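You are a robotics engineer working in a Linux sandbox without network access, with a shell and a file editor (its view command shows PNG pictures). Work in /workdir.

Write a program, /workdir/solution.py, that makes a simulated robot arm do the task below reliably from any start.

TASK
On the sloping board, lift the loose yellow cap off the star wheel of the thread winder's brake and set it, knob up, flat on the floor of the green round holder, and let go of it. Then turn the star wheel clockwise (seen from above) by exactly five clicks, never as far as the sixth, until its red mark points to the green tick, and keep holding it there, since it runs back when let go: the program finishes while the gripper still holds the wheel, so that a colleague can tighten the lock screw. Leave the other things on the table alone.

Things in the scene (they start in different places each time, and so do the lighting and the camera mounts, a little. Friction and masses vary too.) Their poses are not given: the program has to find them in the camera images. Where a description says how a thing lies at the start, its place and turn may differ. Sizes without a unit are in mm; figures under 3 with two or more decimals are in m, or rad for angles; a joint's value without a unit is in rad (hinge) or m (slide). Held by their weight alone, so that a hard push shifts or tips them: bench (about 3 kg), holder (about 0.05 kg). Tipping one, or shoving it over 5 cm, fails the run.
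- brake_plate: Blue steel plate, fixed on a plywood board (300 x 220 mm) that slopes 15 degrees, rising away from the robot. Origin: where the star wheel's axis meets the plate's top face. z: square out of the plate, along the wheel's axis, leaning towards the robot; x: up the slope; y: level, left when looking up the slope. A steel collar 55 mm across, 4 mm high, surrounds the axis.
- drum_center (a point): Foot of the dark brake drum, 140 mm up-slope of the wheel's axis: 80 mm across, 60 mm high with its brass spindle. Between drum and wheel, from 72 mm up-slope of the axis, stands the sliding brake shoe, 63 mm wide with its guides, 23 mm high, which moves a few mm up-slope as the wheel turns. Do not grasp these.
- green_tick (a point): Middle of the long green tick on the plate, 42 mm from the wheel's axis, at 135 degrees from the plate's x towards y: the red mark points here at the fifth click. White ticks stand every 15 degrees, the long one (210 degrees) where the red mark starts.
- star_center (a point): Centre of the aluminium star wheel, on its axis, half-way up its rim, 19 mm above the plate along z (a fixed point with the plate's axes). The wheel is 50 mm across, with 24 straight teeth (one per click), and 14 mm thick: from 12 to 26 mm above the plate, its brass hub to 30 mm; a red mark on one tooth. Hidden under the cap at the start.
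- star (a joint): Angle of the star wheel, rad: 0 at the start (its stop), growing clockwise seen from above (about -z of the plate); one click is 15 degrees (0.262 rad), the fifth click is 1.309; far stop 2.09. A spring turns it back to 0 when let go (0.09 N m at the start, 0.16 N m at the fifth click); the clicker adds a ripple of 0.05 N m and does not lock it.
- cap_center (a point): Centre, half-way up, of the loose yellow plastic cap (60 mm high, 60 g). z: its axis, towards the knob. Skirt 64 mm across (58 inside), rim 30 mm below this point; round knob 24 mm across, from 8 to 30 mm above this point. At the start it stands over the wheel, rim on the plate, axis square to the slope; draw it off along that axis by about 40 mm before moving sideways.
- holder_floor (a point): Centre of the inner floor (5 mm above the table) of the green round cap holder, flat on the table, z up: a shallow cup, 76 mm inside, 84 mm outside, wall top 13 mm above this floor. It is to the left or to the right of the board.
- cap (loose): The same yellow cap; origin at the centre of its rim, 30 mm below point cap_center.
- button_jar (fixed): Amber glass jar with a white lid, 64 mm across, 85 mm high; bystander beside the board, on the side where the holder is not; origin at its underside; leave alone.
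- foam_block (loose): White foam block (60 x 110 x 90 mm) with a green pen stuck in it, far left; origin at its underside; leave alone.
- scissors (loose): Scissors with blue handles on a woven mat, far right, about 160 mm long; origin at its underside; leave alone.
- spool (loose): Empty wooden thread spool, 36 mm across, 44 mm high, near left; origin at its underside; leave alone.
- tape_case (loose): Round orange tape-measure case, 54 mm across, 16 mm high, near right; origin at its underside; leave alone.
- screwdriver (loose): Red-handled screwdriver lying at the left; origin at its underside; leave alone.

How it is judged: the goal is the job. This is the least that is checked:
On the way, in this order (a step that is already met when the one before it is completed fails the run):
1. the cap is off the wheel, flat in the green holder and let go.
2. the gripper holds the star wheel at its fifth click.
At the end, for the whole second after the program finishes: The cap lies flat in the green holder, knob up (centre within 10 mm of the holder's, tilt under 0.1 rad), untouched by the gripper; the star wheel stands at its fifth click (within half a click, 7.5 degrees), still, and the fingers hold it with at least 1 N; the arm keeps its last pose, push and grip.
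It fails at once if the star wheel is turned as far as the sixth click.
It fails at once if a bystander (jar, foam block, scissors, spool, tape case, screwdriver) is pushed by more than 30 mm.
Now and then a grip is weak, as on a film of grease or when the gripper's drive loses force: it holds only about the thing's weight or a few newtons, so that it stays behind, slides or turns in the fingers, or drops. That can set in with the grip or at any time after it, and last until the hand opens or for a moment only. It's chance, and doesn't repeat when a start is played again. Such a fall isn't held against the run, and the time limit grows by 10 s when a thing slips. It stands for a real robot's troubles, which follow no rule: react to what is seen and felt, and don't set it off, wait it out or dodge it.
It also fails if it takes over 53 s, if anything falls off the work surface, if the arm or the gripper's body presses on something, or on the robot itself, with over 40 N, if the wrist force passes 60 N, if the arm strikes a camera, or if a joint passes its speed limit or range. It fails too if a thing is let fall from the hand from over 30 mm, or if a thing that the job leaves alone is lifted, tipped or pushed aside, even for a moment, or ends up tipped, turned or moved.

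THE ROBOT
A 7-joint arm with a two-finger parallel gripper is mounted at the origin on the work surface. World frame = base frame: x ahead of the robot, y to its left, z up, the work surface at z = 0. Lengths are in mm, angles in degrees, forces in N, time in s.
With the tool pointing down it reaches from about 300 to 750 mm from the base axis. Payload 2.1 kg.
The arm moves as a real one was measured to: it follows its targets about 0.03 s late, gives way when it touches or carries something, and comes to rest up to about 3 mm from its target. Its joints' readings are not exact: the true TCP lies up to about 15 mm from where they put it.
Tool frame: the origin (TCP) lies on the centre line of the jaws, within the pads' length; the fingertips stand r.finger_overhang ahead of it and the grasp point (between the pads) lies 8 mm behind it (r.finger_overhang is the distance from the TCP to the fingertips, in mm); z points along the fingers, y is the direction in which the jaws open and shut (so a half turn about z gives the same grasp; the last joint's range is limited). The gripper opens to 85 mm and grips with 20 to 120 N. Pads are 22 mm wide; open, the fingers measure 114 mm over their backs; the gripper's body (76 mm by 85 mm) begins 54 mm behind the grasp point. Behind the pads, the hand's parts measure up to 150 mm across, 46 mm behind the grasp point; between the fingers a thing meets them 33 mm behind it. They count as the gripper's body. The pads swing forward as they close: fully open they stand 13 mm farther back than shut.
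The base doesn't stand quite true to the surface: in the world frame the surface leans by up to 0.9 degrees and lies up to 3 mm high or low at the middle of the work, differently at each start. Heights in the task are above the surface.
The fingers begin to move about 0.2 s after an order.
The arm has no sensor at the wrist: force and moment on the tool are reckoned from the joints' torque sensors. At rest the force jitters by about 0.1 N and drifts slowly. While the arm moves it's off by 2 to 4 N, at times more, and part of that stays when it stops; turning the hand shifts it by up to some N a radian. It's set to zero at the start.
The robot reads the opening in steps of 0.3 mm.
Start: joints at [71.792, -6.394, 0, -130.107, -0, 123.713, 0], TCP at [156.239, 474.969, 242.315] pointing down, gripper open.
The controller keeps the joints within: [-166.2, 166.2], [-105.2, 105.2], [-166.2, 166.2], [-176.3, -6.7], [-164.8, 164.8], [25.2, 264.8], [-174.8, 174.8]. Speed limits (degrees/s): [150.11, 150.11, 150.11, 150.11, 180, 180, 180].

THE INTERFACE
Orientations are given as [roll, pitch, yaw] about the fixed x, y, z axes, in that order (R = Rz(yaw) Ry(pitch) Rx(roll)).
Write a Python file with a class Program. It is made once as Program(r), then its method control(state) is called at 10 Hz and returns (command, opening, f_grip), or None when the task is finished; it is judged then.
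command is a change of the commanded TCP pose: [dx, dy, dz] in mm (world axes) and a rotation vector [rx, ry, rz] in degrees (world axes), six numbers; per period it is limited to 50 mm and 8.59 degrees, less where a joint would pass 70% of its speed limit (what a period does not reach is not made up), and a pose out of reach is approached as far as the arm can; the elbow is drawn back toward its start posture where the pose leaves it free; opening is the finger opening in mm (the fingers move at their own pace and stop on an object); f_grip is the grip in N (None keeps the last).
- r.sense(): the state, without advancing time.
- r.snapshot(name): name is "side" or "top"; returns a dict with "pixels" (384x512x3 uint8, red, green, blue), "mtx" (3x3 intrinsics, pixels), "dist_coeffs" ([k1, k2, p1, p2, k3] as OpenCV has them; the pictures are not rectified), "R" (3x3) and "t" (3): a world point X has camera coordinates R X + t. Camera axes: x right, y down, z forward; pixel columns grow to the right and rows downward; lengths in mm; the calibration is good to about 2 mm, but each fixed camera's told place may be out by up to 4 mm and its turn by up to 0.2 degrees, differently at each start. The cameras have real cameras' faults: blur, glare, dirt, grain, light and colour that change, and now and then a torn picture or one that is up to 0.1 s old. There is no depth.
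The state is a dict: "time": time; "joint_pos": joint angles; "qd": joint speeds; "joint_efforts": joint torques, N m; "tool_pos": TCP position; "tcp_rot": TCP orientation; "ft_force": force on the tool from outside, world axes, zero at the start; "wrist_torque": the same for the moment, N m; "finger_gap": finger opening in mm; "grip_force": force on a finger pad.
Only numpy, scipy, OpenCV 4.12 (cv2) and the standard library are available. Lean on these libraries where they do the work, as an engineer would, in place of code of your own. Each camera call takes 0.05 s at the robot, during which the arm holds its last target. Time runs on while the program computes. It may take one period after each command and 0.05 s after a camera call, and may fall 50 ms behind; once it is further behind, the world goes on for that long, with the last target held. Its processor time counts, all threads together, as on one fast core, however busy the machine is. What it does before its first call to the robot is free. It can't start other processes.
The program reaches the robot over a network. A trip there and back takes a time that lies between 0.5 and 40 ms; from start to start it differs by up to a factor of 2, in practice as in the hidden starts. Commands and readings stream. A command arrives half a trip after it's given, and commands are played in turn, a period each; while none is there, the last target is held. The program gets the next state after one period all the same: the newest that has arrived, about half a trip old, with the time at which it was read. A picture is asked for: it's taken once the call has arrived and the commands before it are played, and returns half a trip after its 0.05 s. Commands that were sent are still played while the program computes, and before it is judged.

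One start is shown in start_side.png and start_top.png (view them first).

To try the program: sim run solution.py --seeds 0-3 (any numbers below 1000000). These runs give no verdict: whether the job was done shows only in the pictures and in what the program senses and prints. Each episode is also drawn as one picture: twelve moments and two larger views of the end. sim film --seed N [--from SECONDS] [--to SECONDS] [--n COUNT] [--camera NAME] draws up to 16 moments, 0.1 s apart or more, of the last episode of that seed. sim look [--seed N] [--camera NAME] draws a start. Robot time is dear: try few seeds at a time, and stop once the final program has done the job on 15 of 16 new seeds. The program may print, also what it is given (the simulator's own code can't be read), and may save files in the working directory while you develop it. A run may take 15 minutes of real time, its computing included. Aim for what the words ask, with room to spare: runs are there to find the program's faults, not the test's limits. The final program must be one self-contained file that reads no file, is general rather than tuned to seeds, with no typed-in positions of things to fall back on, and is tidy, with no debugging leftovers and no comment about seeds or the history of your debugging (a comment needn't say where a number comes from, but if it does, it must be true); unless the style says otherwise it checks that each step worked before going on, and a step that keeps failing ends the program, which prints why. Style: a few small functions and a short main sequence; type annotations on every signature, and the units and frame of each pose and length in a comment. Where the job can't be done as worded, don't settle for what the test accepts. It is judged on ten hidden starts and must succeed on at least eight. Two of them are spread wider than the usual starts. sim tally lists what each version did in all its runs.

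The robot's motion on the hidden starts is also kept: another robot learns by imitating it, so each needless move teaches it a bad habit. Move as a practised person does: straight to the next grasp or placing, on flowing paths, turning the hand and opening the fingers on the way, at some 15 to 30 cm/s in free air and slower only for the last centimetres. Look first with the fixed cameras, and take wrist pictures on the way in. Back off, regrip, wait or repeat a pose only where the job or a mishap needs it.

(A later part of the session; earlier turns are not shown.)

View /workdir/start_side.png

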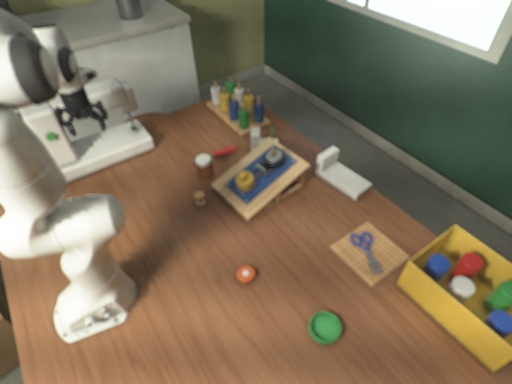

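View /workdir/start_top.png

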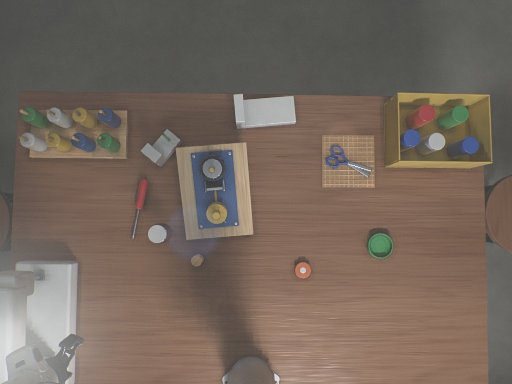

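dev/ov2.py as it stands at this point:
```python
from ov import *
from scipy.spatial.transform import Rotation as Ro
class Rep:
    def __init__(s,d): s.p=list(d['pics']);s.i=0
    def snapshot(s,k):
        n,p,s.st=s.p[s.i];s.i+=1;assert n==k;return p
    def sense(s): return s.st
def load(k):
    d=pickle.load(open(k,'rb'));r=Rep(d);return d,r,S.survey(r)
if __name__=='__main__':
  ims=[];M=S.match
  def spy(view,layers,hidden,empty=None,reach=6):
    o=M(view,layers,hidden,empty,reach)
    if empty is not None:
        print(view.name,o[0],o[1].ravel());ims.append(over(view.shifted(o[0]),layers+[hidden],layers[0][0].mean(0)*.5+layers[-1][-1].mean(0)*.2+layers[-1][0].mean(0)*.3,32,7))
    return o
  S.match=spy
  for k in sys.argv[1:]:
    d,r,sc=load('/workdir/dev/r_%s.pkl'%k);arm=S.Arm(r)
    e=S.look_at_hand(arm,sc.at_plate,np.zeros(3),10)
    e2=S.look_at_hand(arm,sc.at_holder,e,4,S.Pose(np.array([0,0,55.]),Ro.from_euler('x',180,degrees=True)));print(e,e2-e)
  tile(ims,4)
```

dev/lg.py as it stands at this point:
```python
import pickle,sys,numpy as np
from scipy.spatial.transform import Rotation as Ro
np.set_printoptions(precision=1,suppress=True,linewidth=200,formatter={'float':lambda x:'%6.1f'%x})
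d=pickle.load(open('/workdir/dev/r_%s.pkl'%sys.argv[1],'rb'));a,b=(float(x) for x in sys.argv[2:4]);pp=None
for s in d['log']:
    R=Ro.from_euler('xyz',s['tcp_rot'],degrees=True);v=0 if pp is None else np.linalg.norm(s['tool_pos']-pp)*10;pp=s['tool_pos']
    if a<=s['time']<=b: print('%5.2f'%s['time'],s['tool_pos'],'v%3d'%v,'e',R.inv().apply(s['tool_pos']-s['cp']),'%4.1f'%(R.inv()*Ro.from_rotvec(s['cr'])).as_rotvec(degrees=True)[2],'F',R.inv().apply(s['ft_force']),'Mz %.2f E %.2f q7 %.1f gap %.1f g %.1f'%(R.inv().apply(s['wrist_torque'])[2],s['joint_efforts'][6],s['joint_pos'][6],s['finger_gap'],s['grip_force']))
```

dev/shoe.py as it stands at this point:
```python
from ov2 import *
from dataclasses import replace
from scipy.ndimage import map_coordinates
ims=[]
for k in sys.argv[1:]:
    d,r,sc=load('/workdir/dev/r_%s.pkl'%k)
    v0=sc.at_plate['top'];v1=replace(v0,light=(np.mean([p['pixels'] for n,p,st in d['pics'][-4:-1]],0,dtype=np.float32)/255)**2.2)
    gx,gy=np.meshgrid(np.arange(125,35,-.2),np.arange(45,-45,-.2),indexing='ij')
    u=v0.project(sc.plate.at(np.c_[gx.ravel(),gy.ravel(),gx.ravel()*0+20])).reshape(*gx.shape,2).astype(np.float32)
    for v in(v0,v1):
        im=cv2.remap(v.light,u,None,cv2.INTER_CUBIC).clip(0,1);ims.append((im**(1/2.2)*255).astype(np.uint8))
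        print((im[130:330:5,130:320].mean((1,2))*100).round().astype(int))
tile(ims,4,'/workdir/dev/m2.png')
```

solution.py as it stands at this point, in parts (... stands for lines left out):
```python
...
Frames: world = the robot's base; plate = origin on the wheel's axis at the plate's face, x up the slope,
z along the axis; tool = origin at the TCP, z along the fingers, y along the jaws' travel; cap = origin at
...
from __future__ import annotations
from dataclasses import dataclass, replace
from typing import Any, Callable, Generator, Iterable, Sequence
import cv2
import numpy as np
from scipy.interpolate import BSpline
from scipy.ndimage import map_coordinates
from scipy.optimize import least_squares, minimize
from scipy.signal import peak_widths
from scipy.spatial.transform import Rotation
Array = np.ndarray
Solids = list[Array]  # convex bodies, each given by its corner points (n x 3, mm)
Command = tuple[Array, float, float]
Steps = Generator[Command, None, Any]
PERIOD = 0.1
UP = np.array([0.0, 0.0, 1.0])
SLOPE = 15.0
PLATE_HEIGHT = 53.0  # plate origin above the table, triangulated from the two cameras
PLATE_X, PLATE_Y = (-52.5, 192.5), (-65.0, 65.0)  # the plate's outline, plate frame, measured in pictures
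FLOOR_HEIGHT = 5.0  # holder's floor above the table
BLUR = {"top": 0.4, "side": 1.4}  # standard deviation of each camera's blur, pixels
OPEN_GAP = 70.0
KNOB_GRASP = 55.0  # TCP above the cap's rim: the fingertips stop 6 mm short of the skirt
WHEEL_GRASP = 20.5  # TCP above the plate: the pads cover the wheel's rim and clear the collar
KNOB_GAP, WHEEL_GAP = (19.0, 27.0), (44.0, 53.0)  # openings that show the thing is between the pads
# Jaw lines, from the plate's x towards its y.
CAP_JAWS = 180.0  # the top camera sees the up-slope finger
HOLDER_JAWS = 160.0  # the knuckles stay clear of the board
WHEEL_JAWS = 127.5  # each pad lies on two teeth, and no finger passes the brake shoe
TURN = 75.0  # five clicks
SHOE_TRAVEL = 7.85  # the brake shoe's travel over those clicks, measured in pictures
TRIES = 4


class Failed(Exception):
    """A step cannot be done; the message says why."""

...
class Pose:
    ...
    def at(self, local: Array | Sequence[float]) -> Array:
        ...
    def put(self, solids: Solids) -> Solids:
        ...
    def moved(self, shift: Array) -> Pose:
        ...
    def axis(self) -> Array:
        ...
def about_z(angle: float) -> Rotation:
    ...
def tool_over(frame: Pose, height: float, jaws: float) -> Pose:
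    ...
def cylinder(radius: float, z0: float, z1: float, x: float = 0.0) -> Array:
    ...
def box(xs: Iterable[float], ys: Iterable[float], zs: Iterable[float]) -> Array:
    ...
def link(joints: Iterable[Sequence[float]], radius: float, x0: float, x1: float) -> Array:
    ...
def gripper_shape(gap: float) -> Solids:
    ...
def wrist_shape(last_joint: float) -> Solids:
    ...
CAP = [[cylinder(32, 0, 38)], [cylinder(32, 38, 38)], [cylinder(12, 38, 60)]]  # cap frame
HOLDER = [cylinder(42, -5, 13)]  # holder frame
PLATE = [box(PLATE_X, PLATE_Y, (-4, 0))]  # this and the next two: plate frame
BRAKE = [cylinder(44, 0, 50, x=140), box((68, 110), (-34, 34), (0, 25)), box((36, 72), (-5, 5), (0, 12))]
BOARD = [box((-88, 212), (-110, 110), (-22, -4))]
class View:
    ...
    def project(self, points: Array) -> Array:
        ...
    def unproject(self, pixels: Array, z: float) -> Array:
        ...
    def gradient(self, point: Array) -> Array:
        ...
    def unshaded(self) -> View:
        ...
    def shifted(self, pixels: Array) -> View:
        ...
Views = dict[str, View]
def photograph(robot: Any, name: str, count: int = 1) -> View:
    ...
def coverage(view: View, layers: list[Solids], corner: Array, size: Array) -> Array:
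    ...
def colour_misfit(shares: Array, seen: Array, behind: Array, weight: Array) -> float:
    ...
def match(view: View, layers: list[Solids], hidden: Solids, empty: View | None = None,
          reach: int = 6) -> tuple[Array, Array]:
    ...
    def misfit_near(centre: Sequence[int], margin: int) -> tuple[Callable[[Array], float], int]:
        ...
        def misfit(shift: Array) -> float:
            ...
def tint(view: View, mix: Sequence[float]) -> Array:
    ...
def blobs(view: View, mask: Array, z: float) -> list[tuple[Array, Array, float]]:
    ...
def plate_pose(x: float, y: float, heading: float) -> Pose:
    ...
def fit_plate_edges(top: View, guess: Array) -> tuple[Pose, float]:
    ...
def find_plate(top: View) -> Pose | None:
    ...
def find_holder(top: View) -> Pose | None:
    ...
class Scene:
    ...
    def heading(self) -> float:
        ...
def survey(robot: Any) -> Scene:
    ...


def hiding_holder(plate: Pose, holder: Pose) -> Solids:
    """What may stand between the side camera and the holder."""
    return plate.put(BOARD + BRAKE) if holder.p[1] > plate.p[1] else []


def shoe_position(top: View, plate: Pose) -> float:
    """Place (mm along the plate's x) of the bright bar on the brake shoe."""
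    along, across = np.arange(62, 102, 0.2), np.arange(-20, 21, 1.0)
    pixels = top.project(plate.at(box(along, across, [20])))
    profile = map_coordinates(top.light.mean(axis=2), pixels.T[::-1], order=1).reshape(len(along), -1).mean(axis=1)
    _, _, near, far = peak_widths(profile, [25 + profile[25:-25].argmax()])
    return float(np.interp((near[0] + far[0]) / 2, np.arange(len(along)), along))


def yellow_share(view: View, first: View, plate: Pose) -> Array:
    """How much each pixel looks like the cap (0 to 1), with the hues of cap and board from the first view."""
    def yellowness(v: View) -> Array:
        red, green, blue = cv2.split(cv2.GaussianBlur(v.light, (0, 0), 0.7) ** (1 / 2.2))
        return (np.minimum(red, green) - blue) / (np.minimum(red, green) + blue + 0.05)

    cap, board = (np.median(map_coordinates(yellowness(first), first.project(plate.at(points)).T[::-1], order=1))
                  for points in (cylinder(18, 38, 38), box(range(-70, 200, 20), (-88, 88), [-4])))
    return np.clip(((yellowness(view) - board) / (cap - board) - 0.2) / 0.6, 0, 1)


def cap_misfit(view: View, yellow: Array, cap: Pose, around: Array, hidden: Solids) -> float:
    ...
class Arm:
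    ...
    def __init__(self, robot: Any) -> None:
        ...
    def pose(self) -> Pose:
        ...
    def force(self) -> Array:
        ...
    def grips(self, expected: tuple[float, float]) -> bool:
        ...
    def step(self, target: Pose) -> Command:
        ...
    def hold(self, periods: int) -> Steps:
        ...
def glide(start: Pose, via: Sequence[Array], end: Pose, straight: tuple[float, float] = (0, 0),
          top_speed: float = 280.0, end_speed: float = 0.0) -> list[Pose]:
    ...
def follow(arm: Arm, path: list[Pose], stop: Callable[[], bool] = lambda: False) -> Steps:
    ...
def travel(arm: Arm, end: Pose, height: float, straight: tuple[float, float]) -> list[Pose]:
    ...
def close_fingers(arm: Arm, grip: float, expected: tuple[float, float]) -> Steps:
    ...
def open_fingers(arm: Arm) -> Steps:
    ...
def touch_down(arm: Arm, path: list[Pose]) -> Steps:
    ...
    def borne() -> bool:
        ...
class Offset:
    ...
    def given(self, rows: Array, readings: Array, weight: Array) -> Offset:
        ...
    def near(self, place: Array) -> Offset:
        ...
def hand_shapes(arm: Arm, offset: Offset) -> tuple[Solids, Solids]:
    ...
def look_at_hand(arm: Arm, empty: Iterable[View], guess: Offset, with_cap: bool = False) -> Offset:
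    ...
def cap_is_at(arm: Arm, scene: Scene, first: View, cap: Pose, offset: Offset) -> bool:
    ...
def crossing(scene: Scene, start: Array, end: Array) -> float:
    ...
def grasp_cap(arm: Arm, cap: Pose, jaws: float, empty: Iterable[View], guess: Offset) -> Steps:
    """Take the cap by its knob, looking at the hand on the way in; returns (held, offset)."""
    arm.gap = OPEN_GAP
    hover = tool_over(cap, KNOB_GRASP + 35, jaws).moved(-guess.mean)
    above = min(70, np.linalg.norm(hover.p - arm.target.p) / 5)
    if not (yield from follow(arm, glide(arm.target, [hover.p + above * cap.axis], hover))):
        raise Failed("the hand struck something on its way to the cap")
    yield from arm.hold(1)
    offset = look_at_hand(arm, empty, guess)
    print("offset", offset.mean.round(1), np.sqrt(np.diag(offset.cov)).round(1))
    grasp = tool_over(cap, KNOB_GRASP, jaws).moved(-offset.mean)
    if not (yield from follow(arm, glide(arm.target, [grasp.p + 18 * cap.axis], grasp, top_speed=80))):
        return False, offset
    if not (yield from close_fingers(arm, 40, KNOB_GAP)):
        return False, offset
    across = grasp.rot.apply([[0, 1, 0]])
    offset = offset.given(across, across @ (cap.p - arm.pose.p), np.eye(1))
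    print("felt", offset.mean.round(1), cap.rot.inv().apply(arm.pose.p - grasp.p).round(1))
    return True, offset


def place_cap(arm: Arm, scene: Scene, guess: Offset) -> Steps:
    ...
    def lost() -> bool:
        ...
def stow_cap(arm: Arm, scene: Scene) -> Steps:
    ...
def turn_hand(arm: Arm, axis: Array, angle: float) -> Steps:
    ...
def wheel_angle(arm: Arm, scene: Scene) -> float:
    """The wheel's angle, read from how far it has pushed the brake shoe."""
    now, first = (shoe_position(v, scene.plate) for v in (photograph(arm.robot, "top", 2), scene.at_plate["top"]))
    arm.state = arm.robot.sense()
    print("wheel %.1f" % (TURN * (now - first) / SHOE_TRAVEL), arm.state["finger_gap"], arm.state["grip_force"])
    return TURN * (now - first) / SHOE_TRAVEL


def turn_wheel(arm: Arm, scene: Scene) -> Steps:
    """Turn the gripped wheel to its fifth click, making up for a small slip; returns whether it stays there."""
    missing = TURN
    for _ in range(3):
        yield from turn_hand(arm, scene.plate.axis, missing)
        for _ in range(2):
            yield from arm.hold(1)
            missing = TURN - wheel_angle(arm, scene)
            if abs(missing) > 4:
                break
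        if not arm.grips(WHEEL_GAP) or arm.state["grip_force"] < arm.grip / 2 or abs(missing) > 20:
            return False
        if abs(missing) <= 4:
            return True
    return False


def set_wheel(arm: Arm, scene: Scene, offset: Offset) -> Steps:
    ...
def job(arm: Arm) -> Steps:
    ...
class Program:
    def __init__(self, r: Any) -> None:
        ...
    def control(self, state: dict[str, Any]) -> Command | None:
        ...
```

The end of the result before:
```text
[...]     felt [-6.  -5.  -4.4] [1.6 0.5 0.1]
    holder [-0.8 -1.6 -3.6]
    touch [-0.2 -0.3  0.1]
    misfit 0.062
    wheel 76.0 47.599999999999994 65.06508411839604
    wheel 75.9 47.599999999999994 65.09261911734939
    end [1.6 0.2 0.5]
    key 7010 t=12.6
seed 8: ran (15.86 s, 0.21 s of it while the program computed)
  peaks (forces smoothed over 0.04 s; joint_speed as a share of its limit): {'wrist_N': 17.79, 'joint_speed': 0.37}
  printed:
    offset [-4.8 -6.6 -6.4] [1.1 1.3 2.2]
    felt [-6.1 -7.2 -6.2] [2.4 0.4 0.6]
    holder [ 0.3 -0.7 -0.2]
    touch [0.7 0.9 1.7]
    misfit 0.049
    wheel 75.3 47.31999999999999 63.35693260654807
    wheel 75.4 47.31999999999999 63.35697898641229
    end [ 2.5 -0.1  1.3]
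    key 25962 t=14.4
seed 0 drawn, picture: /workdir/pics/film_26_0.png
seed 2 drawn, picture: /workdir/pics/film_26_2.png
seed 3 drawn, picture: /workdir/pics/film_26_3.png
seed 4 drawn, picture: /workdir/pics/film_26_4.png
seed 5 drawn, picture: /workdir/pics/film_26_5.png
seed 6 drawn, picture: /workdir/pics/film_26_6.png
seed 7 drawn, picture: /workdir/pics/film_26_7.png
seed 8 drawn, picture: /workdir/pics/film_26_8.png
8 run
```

```bash
cd /workdir/dev; cat > shoe.py <<'E'
from ov2 import *
from dataclasses import replace
from scipy.ndimage import map_coordinates
from scipy.signal import peak_widths
np.set_printoptions(precision=2)
ims=[]
def lin(ps): return (np.mean([p['pixels'] for n,p,st in ps],0,dtype=np.float32)/255)**2.2
for k in sys.argv[1:]:
    d,r,sc=load('/workdir/dev/r_%s.pkl'%k)
    v0=sc.at_plate['top'];v1=replace(v0,light=lin(d['pics'][-4:]))
    gx,gy=np.meshgrid(np.arange(125,15,-.25),np.arange(45,-45,-.25),indexing='ij')
    u=v0.project(sc.plate.at(np.c_[gx.ravel(),gy.ravel(),gx.ravel()*0+20])).reshape(*gx.shape,2).astype(np.float32)
    o=[]
    for v in(v0,v1):
        im=cv2.remap(v.light,u,None,cv2.INTER_CUBIC).clip(0,1);ims.append((im**(1/2.2)*255).astype(np.uint8))
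        al=np.arange(62,102,.1);px=v.project(sc.plate.at(S.box(al,np.arange(-20,21.),[20])));e=[]
        for g in(1,1/2.2):
            pr=map_coordinates(v.light.mean(2)**g,px.T[::-1],order=1).reshape(len(al),-1).mean(1)
            w=peak_widths(pr,[50+pr[50:-50].argmax()]);e+=[62+w[2][0]*.1,62+w[3][0]*.1]
        o.append(e)
    o=np.array(o);
    # static reference: plate edges
    p1,_=S.fit_plate_edges(v1,np.r_[sc.plate.p[:2],sc.heading])
    # cap vs gripper in the side view at the holder
    n,p,st=d['pics'][5];old=sc.at_holder['side'];v=replace(old,light=lin([d['pics'][5]]))
    T=S.Pose(st['tool_pos']+[-5,-3,-4],Ro.from_euler('xyz',st['tcp_rot'],degrees=True));C=S.Pose(T.at([0,0,55]),T.rot*Ro.from_euler('x',180,degrees=True))
    G=T.put(S.gripper_shape(st['finger_gap']));W=T.put(S.wrist_shape(st['joint_pos'][6]))
    a=S.match(v,[G],W+C.put(S.CAP[0]),old,4)[0];b=S.match(v,[C.put(x) for x in S.CAP],W+G,old,4)[0]
    print(k,o[0],o[1]-o[0],'plate',sc.plate.rot.inv().apply(p1.p-sc.plate.p),'cap-grip px',b-a)
tile(ims,6)
E
python3 shoe.py 1013 11161 12301 12326 8177 8339 7010 25962 20117 2>&1 | tail -12
```

View /workdir/dev/m.png

```text
1013 [73.82 80.91 73.67 81.21] [7.72 7.53 7.71 7.52] plate [ 0.24  0.26 -0.06] cap-grip px [-1.96 -1.36]
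11161 [73.67 80.91 73.47 81.24] [8.19 8.22 8.13 8.23] plate [ 0.61 -0.25 -0.16] cap-grip px [-1.7  -0.62]
12301 [73.53 80.68 73.39 80.79] [7.43 7.71 7.48 7.55] plate [-0.42  0.03  0.11] cap-grip px [-1.59 -0.8 ]
12326 [74.39 81.36 74.19 81.55] [7.53 7.59 7.49 7.6 ] plate [-0.21 -0.04  0.05] cap-grip px [-3.05 -0.41]
8177 [74.15 80.98 74.   81.03] [7.88 7.75 7.86 7.87] plate [ 0.04  0.02 -0.01] cap-grip px [-1.29  1.18]
8339 [74.15 81.08 73.89 81.26] [7.83 7.71 7.86 7.67] plate [ 0.58  0.66 -0.16] cap-grip px [-2.19 -0.13]
7010 [73.59 80.28 73.47 80.52] [7.68 8.21 7.53 8.13] plate [-0.16 -0.05  0.04] cap-grip px [-2.59 -1.61]
25962 [73.8  80.93 73.64 81.23] [7.77 8.01 7.66 8.04] plate [ 0.58  0.39 -0.15] cap-grip px [-2.51 -1.04]
20117 [75.15 81.6  74.93 81.73] [7.53 7.6  7.54 7.62] plate [-0.05 -0.01  0.01] cap-grip px [-1.04  0.  ]
```

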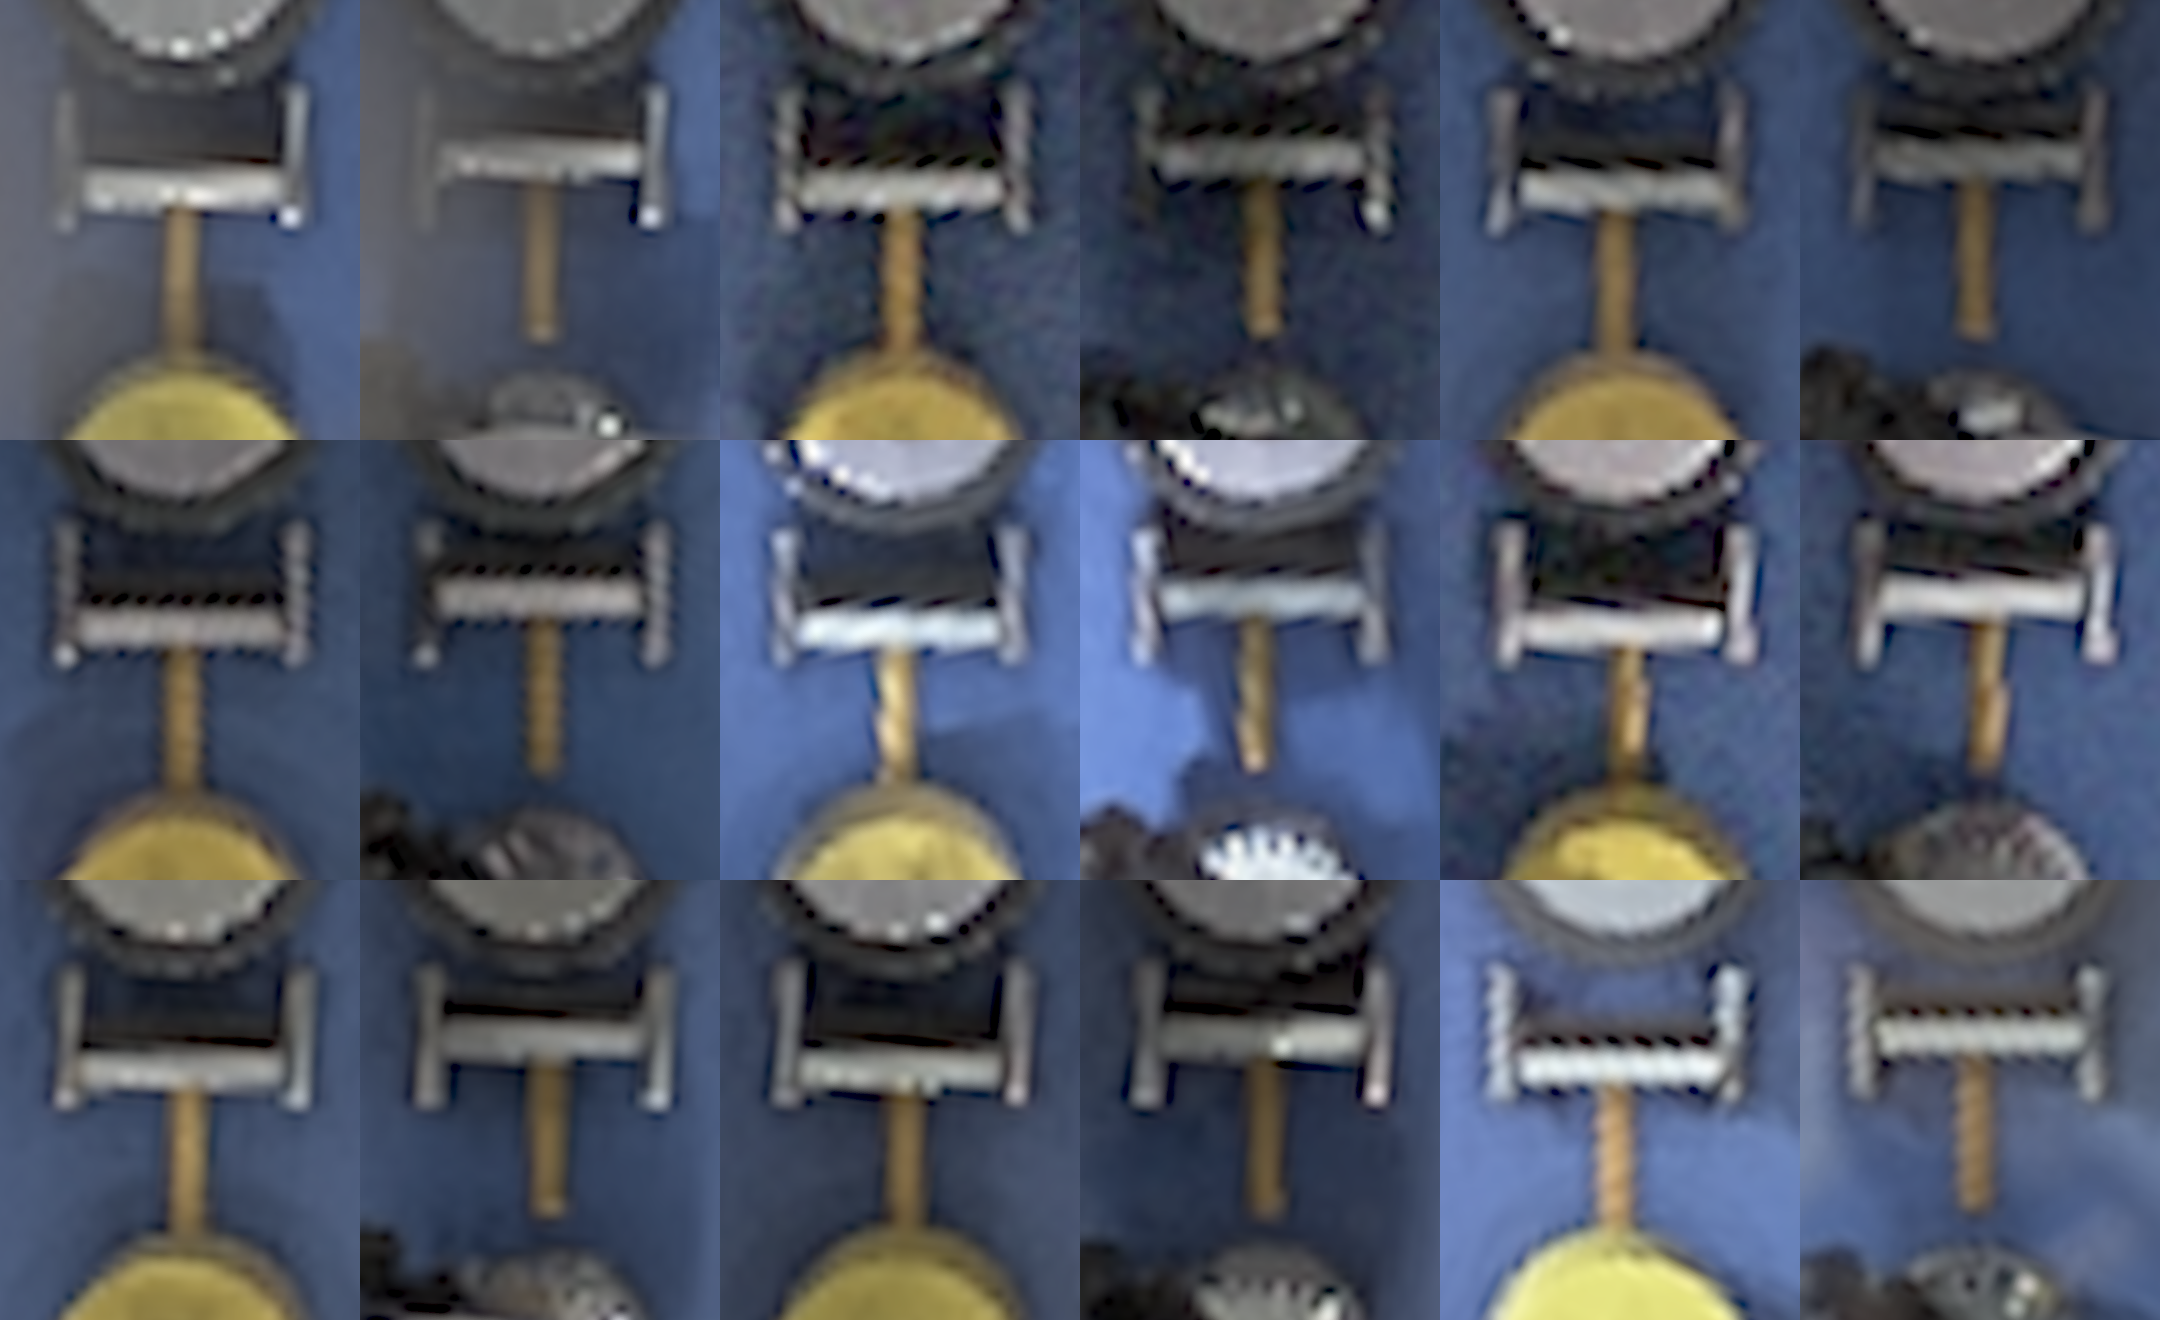

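```bash
cd /workdir/dev; cat > shoe2.py <<'E'
from ov2 import *
from dataclasses import replace
from scipy.ndimage import map_coordinates
np.set_printoptions(precision=2)
ims=[]
def lin(ps): return (np.mean([p['pixels'] for n,p,st in ps],0,dtype=np.float32)/255)**2.2
def patch(v,plate,xs,ys,z):
    px=v.project(plate.at(S.box(xs,ys,[z]))).reshape(len(xs),len(ys),2).astype(np.float32)
    g=np.log(v.light.mean(2)+.02);g=cv2.GaussianBlur(g,(0,0),.7)-cv2.GaussianBlur(g,(0,0),2)
    return cv2.remap(g,px,None,cv2.INTER_CUBIC)
def ecc(a,b,x0=0):
    W=np.float32([[1,0,0],[0,1,x0]]);c,W=cv2.findTransformECC(a,b,W,cv2.MOTION_TRANSLATION,(3,50,1e-5),None,1);return W[1,2],W[0,2],c
for k in sys.argv[1:]:
    d,r,sc=load('/workdir/dev/r_%s.pkl'%k)
    v0=sc.at_plate['top'];o=[]
    for ps in (d['pics'][-4:-2],d['pics'][-2:],d['pics'][3:4]):
        v1=replace(v0,light=lin(ps))
        a=ecc(*(patch(v,sc.plate,np.arange(110,225.),np.arange(-115,115.),0) for v in(v0,v1)))
        b=ecc(*(patch(v,sc.plate,np.arange(106,178.),np.arange(-36,36.),45) for v in(v0,v1)))
        s=S.shoe_position(v1,sc.plate)-S.shoe_position(v0,sc.plate)
        o.append('%.2f  all %.2f (%.2f) drum %.2f (%.2f)'%(s,s-a[0],a[2],s-b[0],b[2]))
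    print(k.rjust(6),' | '.join(o))
    n,p,st=d['pics'][5];old=sc.at_holder['side'];v=replace(old,light=lin([d['pics'][5]]))
    T=S.Pose(st['tool_pos']+[-5,-3,-4],Ro.from_euler('xyz',st['tcp_rot'],degrees=True));C=S.Pose(T.at([0,0,55]),T.rot*Ro.from_euler('x',180,degrees=True))
    G=T.put(S.gripper_shape(st['finger_gap']));W=T.put(S.wrist_shape(st['joint_pos'][6]));L=[C.put(x) for x in S.CAP]+[G]
    a=S.match(v,L,W,old,4)[0];ims.append(over(v.shifted(a),L,T.p,32,8))
tile(ims,4)
E
python3 shoe2.py 1013 11161 12301 12326 8177 8339 7010 25962
```

View /workdir/dev/m.png

```text
  1013 7.63  all 7.52 (0.95) drum 7.66 (0.95) | 7.63  all 7.49 (0.95) drum 7.65 (0.95) | 0.01  all -0.04 (0.97) drum 0.09 (0.97)
 11161 8.20  all 7.72 (0.95) drum 7.72 (0.93) | 8.21  all 7.70 (0.95) drum 7.79 (0.94) | -0.00  all -0.03 (0.95) drum 0.02 (0.94)
 12301 7.59  all 7.46 (0.98) drum 7.48 (0.98) | 7.55  all 7.40 (0.98) drum 7.42 (0.98) | -0.19  all -0.22 (0.98) drum -0.10 (0.98)
 12326 7.55  all 7.72 (0.98) drum 7.66 (0.98) | 7.57  all 7.74 (0.98) drum 7.68 (0.98) | 0.03  all 0.06 (0.99) drum 0.08 (0.99)
  8177 7.81  all 7.32 (0.97) drum 7.27 (0.96) | 7.82  all 7.34 (0.97) drum 7.27 (0.96) | -0.11  all -0.13 (0.97) drum -0.11 (0.99)
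  8339 7.77  all 7.62 (0.96) drum 7.56 (0.97) | 7.77  all 7.60 (0.96) drum 7.54 (0.97) | 0.05  all 0.09 (0.97) drum 0.04 (0.99)
  7010 7.95  all 7.68 (0.98) drum 7.71 (0.97) | 7.94  all 7.66 (0.98) drum 7.72 (0.97) | 0.04  all -0.01 (0.99) drum 0.02 (0.99)
 25962 7.89  all 7.52 (0.97) drum 7.53 (0.96) | 7.89  all 7.53 (0.97) drum 7.49 (0.96) | -0.13  all -0.20 (0.99) drum -0.15 (0.99)
```

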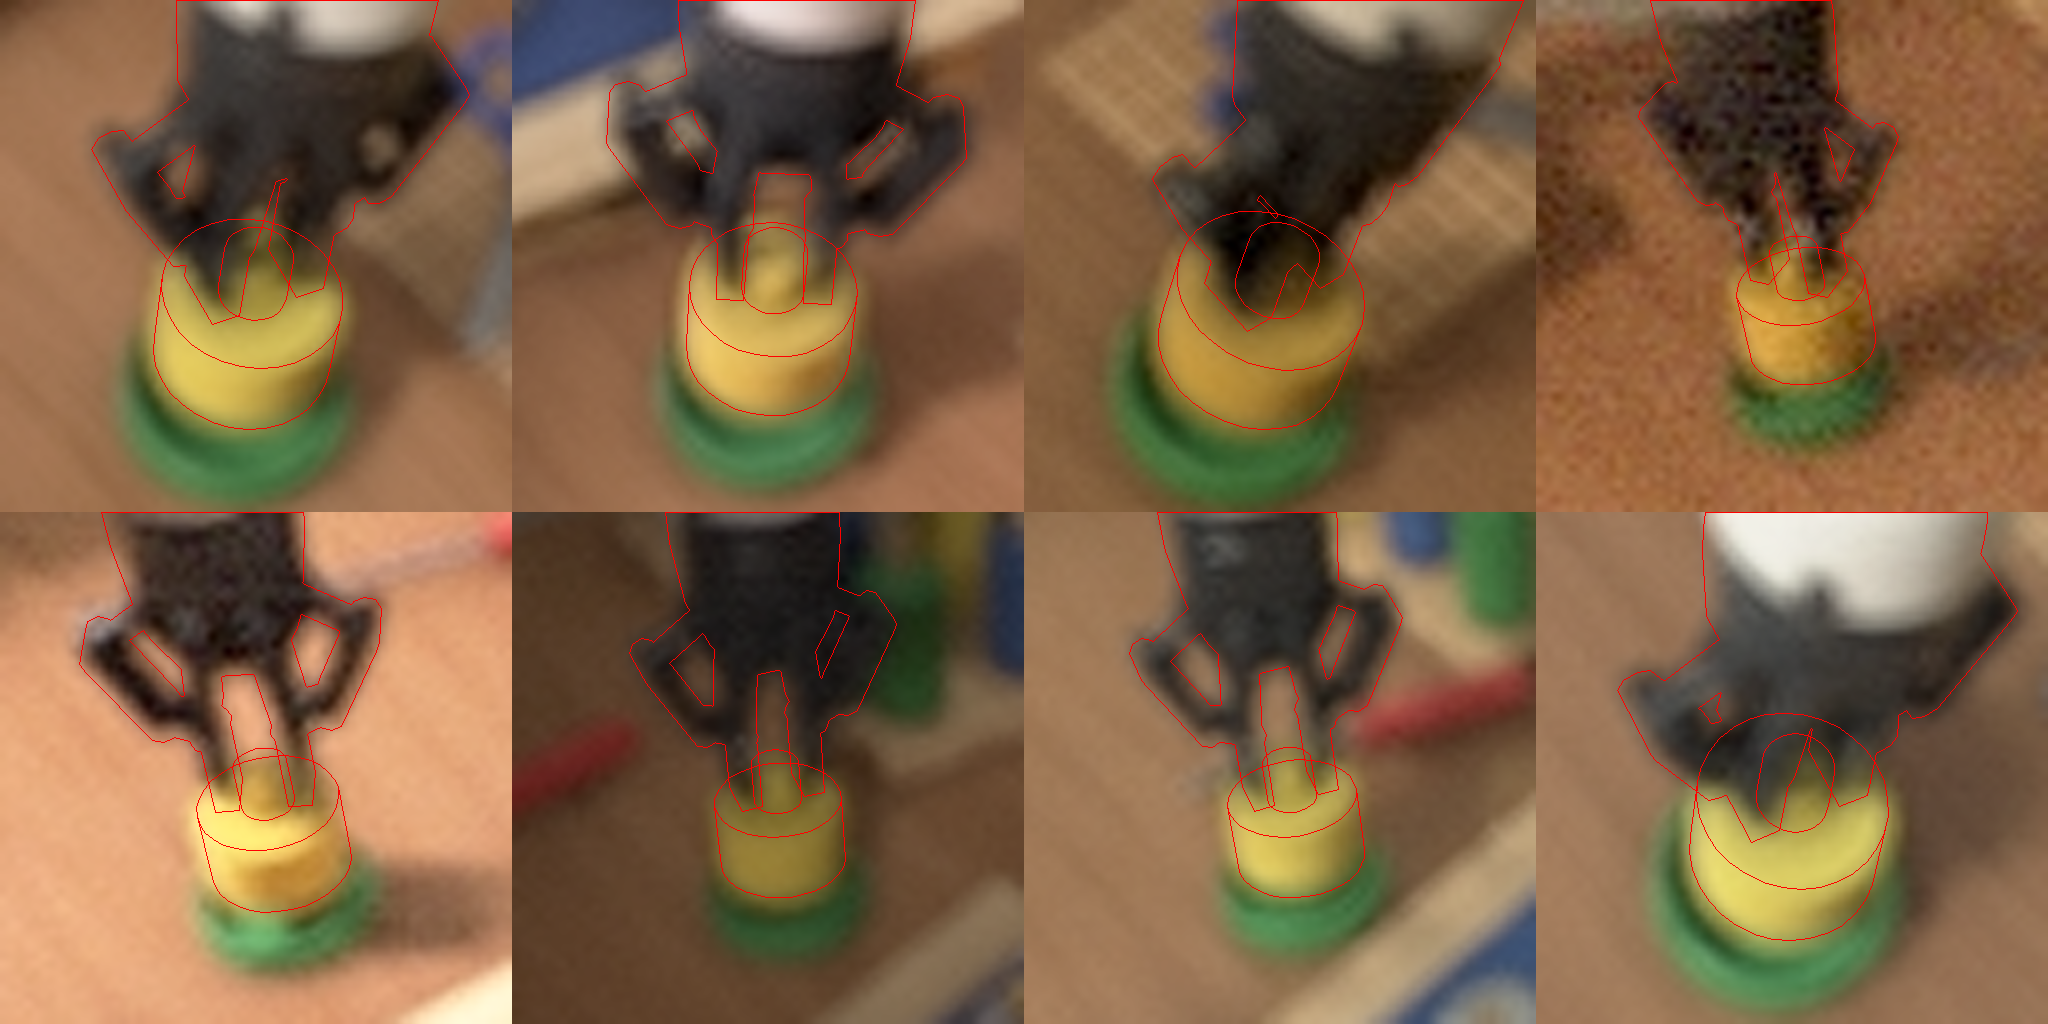

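```bash
cd /workdir; python3 - <<'E'
s=open('solution.py').read()
a=s.index("def shoe_position");b=s.index("def yellow_share")
s=s[:a]+'''def rectified(top: View, plate: Pose, xs: Array, ys: Array, z: float) -> Array:
    """Brightness on a grid of points in the plate frame (mm), a row for each x."""
    pixels = top.project(plate.at(box(xs, ys, [z])))
    return map_coordinates(top.light.mean(axis=2), pixels.T[::-1], order=1).reshape(len(xs), len(ys))


def shoe_travel(first: View, top: View, plate: Pose) -> float:
    """How far (mm) the brake shoe has moved up the slope since the first view. It is measured against the drum,
    because the whole bench creeps a little under the hand."""
    along, bars, drums = np.arange(62, 102, 0.2), [], []
    for view in (first, top):
        profile = rectified(view, plate, along, np.arange(-20, 21), 20).mean(axis=1)
        _, _, near, far = peak_widths(profile, [25 + profile[25:-25].argmax()])
        bars.append(np.interp((near[0] + far[0]) / 2, np.arange(len(along)), along))
        drum = np.log(rectified(view, plate, np.arange(104, 180), np.arange(-38, 38), 45) + 0.02)
        drums.append(cv2.GaussianBlur(drum, (0, 0), 2) - cv2.GaussianBlur(drum, (0, 0), 6))
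    try:
        creep = cv2.findTransformECC(*drums, np.eye(2, 3, dtype=np.float32), cv2.MOTION_TRANSLATION)[1][1, 2]
    except cv2.error:
        raise Failed("the brake drum is not where it was") from None
    return float(bars[1] - bars[0] - creep)


'''+s[b:]
a=s.index("    now, first = (shoe_pos");b=s.index("def turn_wheel")
s=s[:a]+'''    angle = TURN * shoe_travel(scene.at_plate["top"], photograph(arm.robot, "top", 2), scene.plate) / SHOE_TRAVEL
    arm.state = arm.robot.sense()
    print("wheel %.1f" % angle)
    return angle


'''+s[b:]
s=s.replace("SHOE_TRAVEL = 7.85","SHOE_TRAVEL = 7.5").replace("(cap.p - arm.pose.p), np.eye(1))","(cap.p - arm.pose.p), 3 * np.eye(1))")
open('solution.py','w').write(s)
E
cat solution.py - dev/wrap.txt > dev/calib.py <<'E'

def set_wheel(arm, scene, offset):
    P=scene.plate
    grasp = tool_over(P, WHEEL_GRASP, WHEEL_JAWS).moved(-offset.mean)
    hov=grasp.moved(P.axis*30); arm.gap=34
    yield from follow(arm, travel(arm, hov, 170, (25, 10)))
    yield from arm.hold(3); f0=arm.force@P.axis
    for i in range(30):
        yield arm.step(arm.target.moved(-P.axis))
        if arm.force@P.axis-f0>9: break
    tip=arm.pose.moved(offset.mean).put(gripper_shape(arm.state['finger_gap']))[0]
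    print('tip height at contact with the wheel top (26):',P.rot.inv().apply(tip-P.p)[:,2].min())
    yield from follow(arm, glide(arm.target,[],hov)); arm.gap=70; yield from arm.hold(4)
    yield from follow(arm, glide(arm.target,[],grasp))
    yield from close_fingers(arm,60,WHEEL_GAP); r0=arm.pose.rot
    for a in [0.01]+[15]*4+[7.5]*3+[-7.5,-30,-30]:
        yield from turn_hand(arm,P.axis,a); yield from arm.hold(2)
        print('hand %.1f'%-((arm.pose.rot*r0.inv()).as_rotvec(degrees=True)@P.axis),end=' ');wheel_angle(arm,scene)
E
sim run dev/calib.py --seeds 9-10; python3 dev/lg.py 25962 3.8 15 | awk '{print}' | sed -n '5,14p;38,52p;72,84p'
```

```text
seed 9: ran (25.42 s, 0.41 s of it while the program computed)
  peaks (forces smoothed over 0.04 s; joint_speed as a share of its limit): {'wrist_N': 12.61, 'joint_speed': 0.36}
  printed:
    /workdir/dev/calib.py:346: PeakPropertyWarning: some peaks have a prominence of 0
      _, _, near, far = peak_widths(profile, [25 + profile[25:-25].argmax()])
    /workdir/dev/calib.py:346: PeakPropertyWarning: some peaks have a width of 0
      _, _, near, far = peak_widths(profile, [25 + profile[25:-25].argmax()])
    offset [-4.2 -1.3 -2.7] [1.3 1.3 2.2]
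    felt [-4.7 -1.5 -2.6] [ 0.6  0.4 -0.1]
    holder [ 0.7 -0.8 -0.3]
    touch [0.1 0.5 0.3]
    misfit 0.031
    tip height at contact with the wheel top (26): 30.51266009935267
    hand -0.0 wheel -113.2
    hand 14.8 wheel 15.7
    hand 29.8 wheel 30.7
    hand 44.8 wheel 46.3
    hand 59.8 wheel 59.4
    hand 67.3 wheel 68.7
    hand 74.8 wheel 74.9
    hand 82.3 wheel 84.6
    hand 74.9 wheel 76.5
    hand 44.9 wheel 46.2
    hand 14.9 wheel 16.9
    key 19479 t=23.9
seed 10: ran (26.08 s, 0.33 s of it while the program computed)
  peaks (forces smoothed over 0.04 s; joint_speed as a share of its limit): {'wrist_N': 11.9, 'joint_speed': 0.32}
  printed:
    offset [-3.6 -1.2 -8.3] [0.9 1.1 1.9]
    felt [ -4.9  -0.5 -10. ] [2.6 0.6 1.8]
    holder [0.4 0.5 1.1]
    touch [ 0.7 -0.3  3.8]
    misfit 0.039
    tip height at contact with the wheel top (26): 24.126305765863943
    hand -0.0 wheel 3.0
    hand 14.9 wheel 16.9
    hand 29.9 wheel 31.2
    hand 44.9 wheel 45.1
    hand 59.9 wheel 59.3
    hand 67.4 wheel 66.1
    hand 74.9 wheel 74.2
    hand 82.4 wheel 82.0
    hand 75.0 wheel 74.3
    hand 44.9 wheel 45.2
    hand 14.9 wheel 17.2
    key 19045 t=24.6
seed 9 drawn, picture: /workdir/pics/film_28_9.png
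seed 10 drawn, picture: /workdir/pics/film_28_10.png
2 run
 4.20 [ 503.0  102.7  112.2] v  0 e [   0.4    0.4    0.4] -0.0 F [   0.4    2.8   -1.3] Mz -0.06 E 0.14 q7 -83.9 gap 28.0 g 2.7
 4.30 [ 504.5  102.8  113.6] v 20 e [   0.3    2.2   -0.5] -0.0 F [   0.3    5.1    1.7] Mz -0.23 E 0.36 q7 -83.9 gap 22.1 g 39.4
 4.40 [ 504.7  102.9  113.7] v  2 e [   0.1    0.2   -0.1] -0.0 F [   0.1    3.4    1.5] Mz -0.20 E 0.33 q7 -83.9 gap 22.1 g 39.2
 4.50 [ 504.8  103.1  114.1] v  4 e [   0.3    0.5    2.1]  0.0 F [  -0.7    2.9    2.8] Mz -0.24 E 0.38 q7 -83.7 gap 22.1 g 39.2
 4.60 [ 504.5  103.3  117.5] v 34 e [   0.5    1.1    6.1]  0.0 F [  -0.4    0.4    3.8] Mz -0.07 E 0.23 q7 -83.1 gap 22.1 g 39.2
 4.70 [ 503.0  103.6  127.8] v104 e [   0.9    2.3    7.2]  0.0 F [   2.7    2.2    3.6] Mz -0.03 E 0.15 q7 -82.2 gap 22.1 g 39.2
 4.80 [ 499.3  103.0  141.7] v144 e [   0.8    2.4    4.7]  0.0 F [   1.0    1.8    2.4] Mz -0.09 E 0.21 q7 -81.3 gap 22.1 g 39.2
 4.90 [ 495.6  102.2  154.0] v128 e [   0.5    1.8    3.5] -0.0 F [  -1.6    2.4    1.9] Mz -0.27 E 0.38 q7 -80.6 gap 22.1 g 39.2
 5.00 [ 492.7  101.2  163.1] v 96 e [   2.0    1.7    2.4]  0.0 F [   1.8    2.0    2.1] Mz -0.10 E 0.18 q7 -80.3 gap 22.1 g 39.2
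 5.10 [ 490.7   95.6  169.1] v 84 e [   7.1    2.5    2.6] -0.1 F [   1.8    2.5    2.7] Mz -0.16 E -0.08 q7 -80.6 gap 22.1 g 39.2
 7.50 [ 462.0 -367.9   95.3] v  5 e [   0.6    0.2    1.0] -0.1 F [   0.5    0.8   -1.7] Mz -0.04 E 0.19 q7 -123.0 gap 22.1 g 39.2
 7.66 [ 462.0 -367.8   95.1] v  2 e [   0.5    0.4   -1.1] -0.0 F [   1.8    0.4   -1.5] Mz 0.07 E 0.09 q7 -122.7 gap 22.1 g 39.2
 7.76 [ 461.9 -366.9   92.8] v 24 e [   1.1    0.3   -3.2] -0.0 F [   1.4    0.2   -0.0] Mz 0.05 E 0.06 q7 -122.5 gap 22.1 g 39.2
 7.86 [ 461.2 -366.6   87.8] v 50 e [   1.2   -0.3   -2.5] -0.0 F [   1.3    0.5    0.2] Mz 0.01 E 0.11 q7 -122.4 gap 22.1 g 39.2
 7.96 [ 461.2 -366.8   82.3] v 54 e [   0.9   -0.3   -1.4] -0.0 F [   0.9    0.5   -0.6] Mz 0.01 E 0.13 q7 -122.3 gap 22.1 g 39.2
 8.06 [ 461.4 -366.8   78.2] v 41 e [   1.0   -0.1   -1.5] -0.0 F [  -0.9    0.8   -0.7] Mz -0.10 E 0.27 q7 -122.1 gap 22.1 g 39.2
 8.16 [ 461.5 -366.8   74.5] v 37 e [   1.0   -0.0   -2.2] -0.0 F [   0.4    1.4    0.3] Mz -0.09 E 0.22 q7 -122.0 gap 22.1 g 39.2
 8.26 [ 461.4 -366.8   70.2] v 43 e [   1.0   -0.1   -2.2] -0.0 F [   1.6    0.2    2.3] Mz 0.07 E 0.08 q7 -121.9 gap 22.1 g 39.2
 8.36 [ 462.0 -366.9   68.3] v 19 e [   1.1    0.5   -4.7]  0.0 F [   2.8   -0.3   -9.2] Mz 0.04 E 0.08 q7 -121.7 gap 22.1 g 40.0
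 8.46 [ 462.0 -366.8   68.1] v  2 e [   1.1    0.5   -8.8] -0.0 F [   4.1   -3.7  -19.3] Mz 0.07 E 0.05 q7 -121.5 gap 22.1 g 40.9
 8.56 [ 462.1 -366.9   68.5] v  4 e [  -0.1    0.1   -0.4] -0.0 F [   0.8   -1.5   -4.6] Mz 0.06 E 0.11 q7 -121.3 gap 22.1 g 39.6
 8.66 [ 462.3 -366.7   68.6] v  2 e [   0.2    0.3   -0.5]  0.0 F [   0.1    0.1   -3.0] Mz -0.04 E 0.12 q7 -120.8 gap 22.1 g 39.4
 8.76 [ 462.7 -366.1   68.2] v  7 e [   0.8    0.5   -0.1] -0.0 F [   2.1    0.3   -0.9] Mz 0.08 E 0.06 q7 -120.6 gap 34.2 g 0.0
 8.92 [ 462.6 -366.6   68.5] v  5 e [   0.4    0.6    2.1] -0.0 F [   2.8   -0.2    0.5] Mz 0.16 E -0.01 q7 -120.4 gap 57.7 g 0.0
 9.02 [ 463.6 -367.2   72.6] v 42 e [   0.0    1.6    5.5] -0.0 F [   0.7    1.3    4.1] Mz -0.04 E 0.18 q7 -120.1 gap 69.7 g 0.0
11.02 [ 491.3   57.1  143.9] v268 e [  -5.4    3.3   -3.8]  0.5 F [   1.7   -1.5   -0.3] Mz 0.14 E -0.08 q7 -42.7 gap 70.0 g 0.0
11.12 [ 492.8   79.4  139.7] v227 e [  -4.2    0.9   -3.7]  0.3 F [  -0.1   -4.1    1.6] Mz 0.21 E -0.14 q7 -37.0 gap 70.0 g 0.0
11.22 [ 495.7   94.5  134.0] v164 e [  -2.9    0.2   -3.9]  0.2 F [   1.4   -2.6    1.6] Mz 0.19 E -0.12 q7 -32.6 gap 70.0 g 0.0
11.32 [ 498.6  102.9  126.9] v113 e [  -0.5   -1.3   -4.6]  0.1 F [   1.8   -3.0   -0.1] Mz 0.22 E -0.18 q7 -29.6 gap 70.0 g 0.0
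11.42 [ 501.1  104.6  117.2] v101 e [   0.4   -2.4   -6.3]  0.0 F [   1.8   -4.6   -0.8] Mz 0.37 E -0.26 q7 -27.7 gap 70.0 g 0.0
11.52 [ 504.2  102.6  104.8] v129 e [  -1.4   -0.8   -5.6] -0.0 F [  -0.9   -2.2   -0.6] Mz 0.14 E 0.01 q7 -26.2 gap 70.0 g 0.0
11.62 [ 507.5  102.7   92.4] v128 e [  -1.6   -0.5   -4.3] -0.0 F [   1.8   -2.5    0.8] Mz 0.29 E -0.21 q7 -24.5 gap 70.0 g 0.0
11.72 [ 510.3  104.1   82.7] v102 e [  -0.7   -1.2   -1.7]  0.0 F [   1.5   -3.1    0.1] Mz 0.28 E -0.21 q7 -23.1 gap 70.0 g 0.0
11.82 [ 512.0  104.3   78.3] v 47 e [  -0.3   -0.9    0.6]  0.0 F [   0.5   -3.1    0.6] Mz 0.25 E -0.16 q7 -22.5 gap 70.0 g 0.0
11.92 [ 512.7  104.0   78.4] v  7 e [  -0.0   -0.2    0.6]  0.0 F [  -0.1   -3.3    0.5] Mz 0.24 E -0.15 q7 -22.5 gap 70.0 g 0.0
12.02 [ 512.9  104.3   78.8] v  4 e [   0.4   -0.1    0.3]  0.1 F [  -0.3   -2.9    0.5] Mz 0.19 E -0.14 q7 -22.5 gap 70.0 g 0.0
12.12 [ 512.9  104.3   78.7] v  1 e [   0.4   -0.2    0.4] -0.0 F [  -0.9   -3.3    0.6] Mz 0.19 E -0.35 q7 -22.5 gap 58.2 g 0.0
12.22 [ 514.5  102.5   80.7] v 32 e [   0.6    2.6   -1.2] -0.1 F [   4.6    0.5    9.2] Mz 0.44 E -0.52 q7 -22.8 gap 47.3 g 63.0
```

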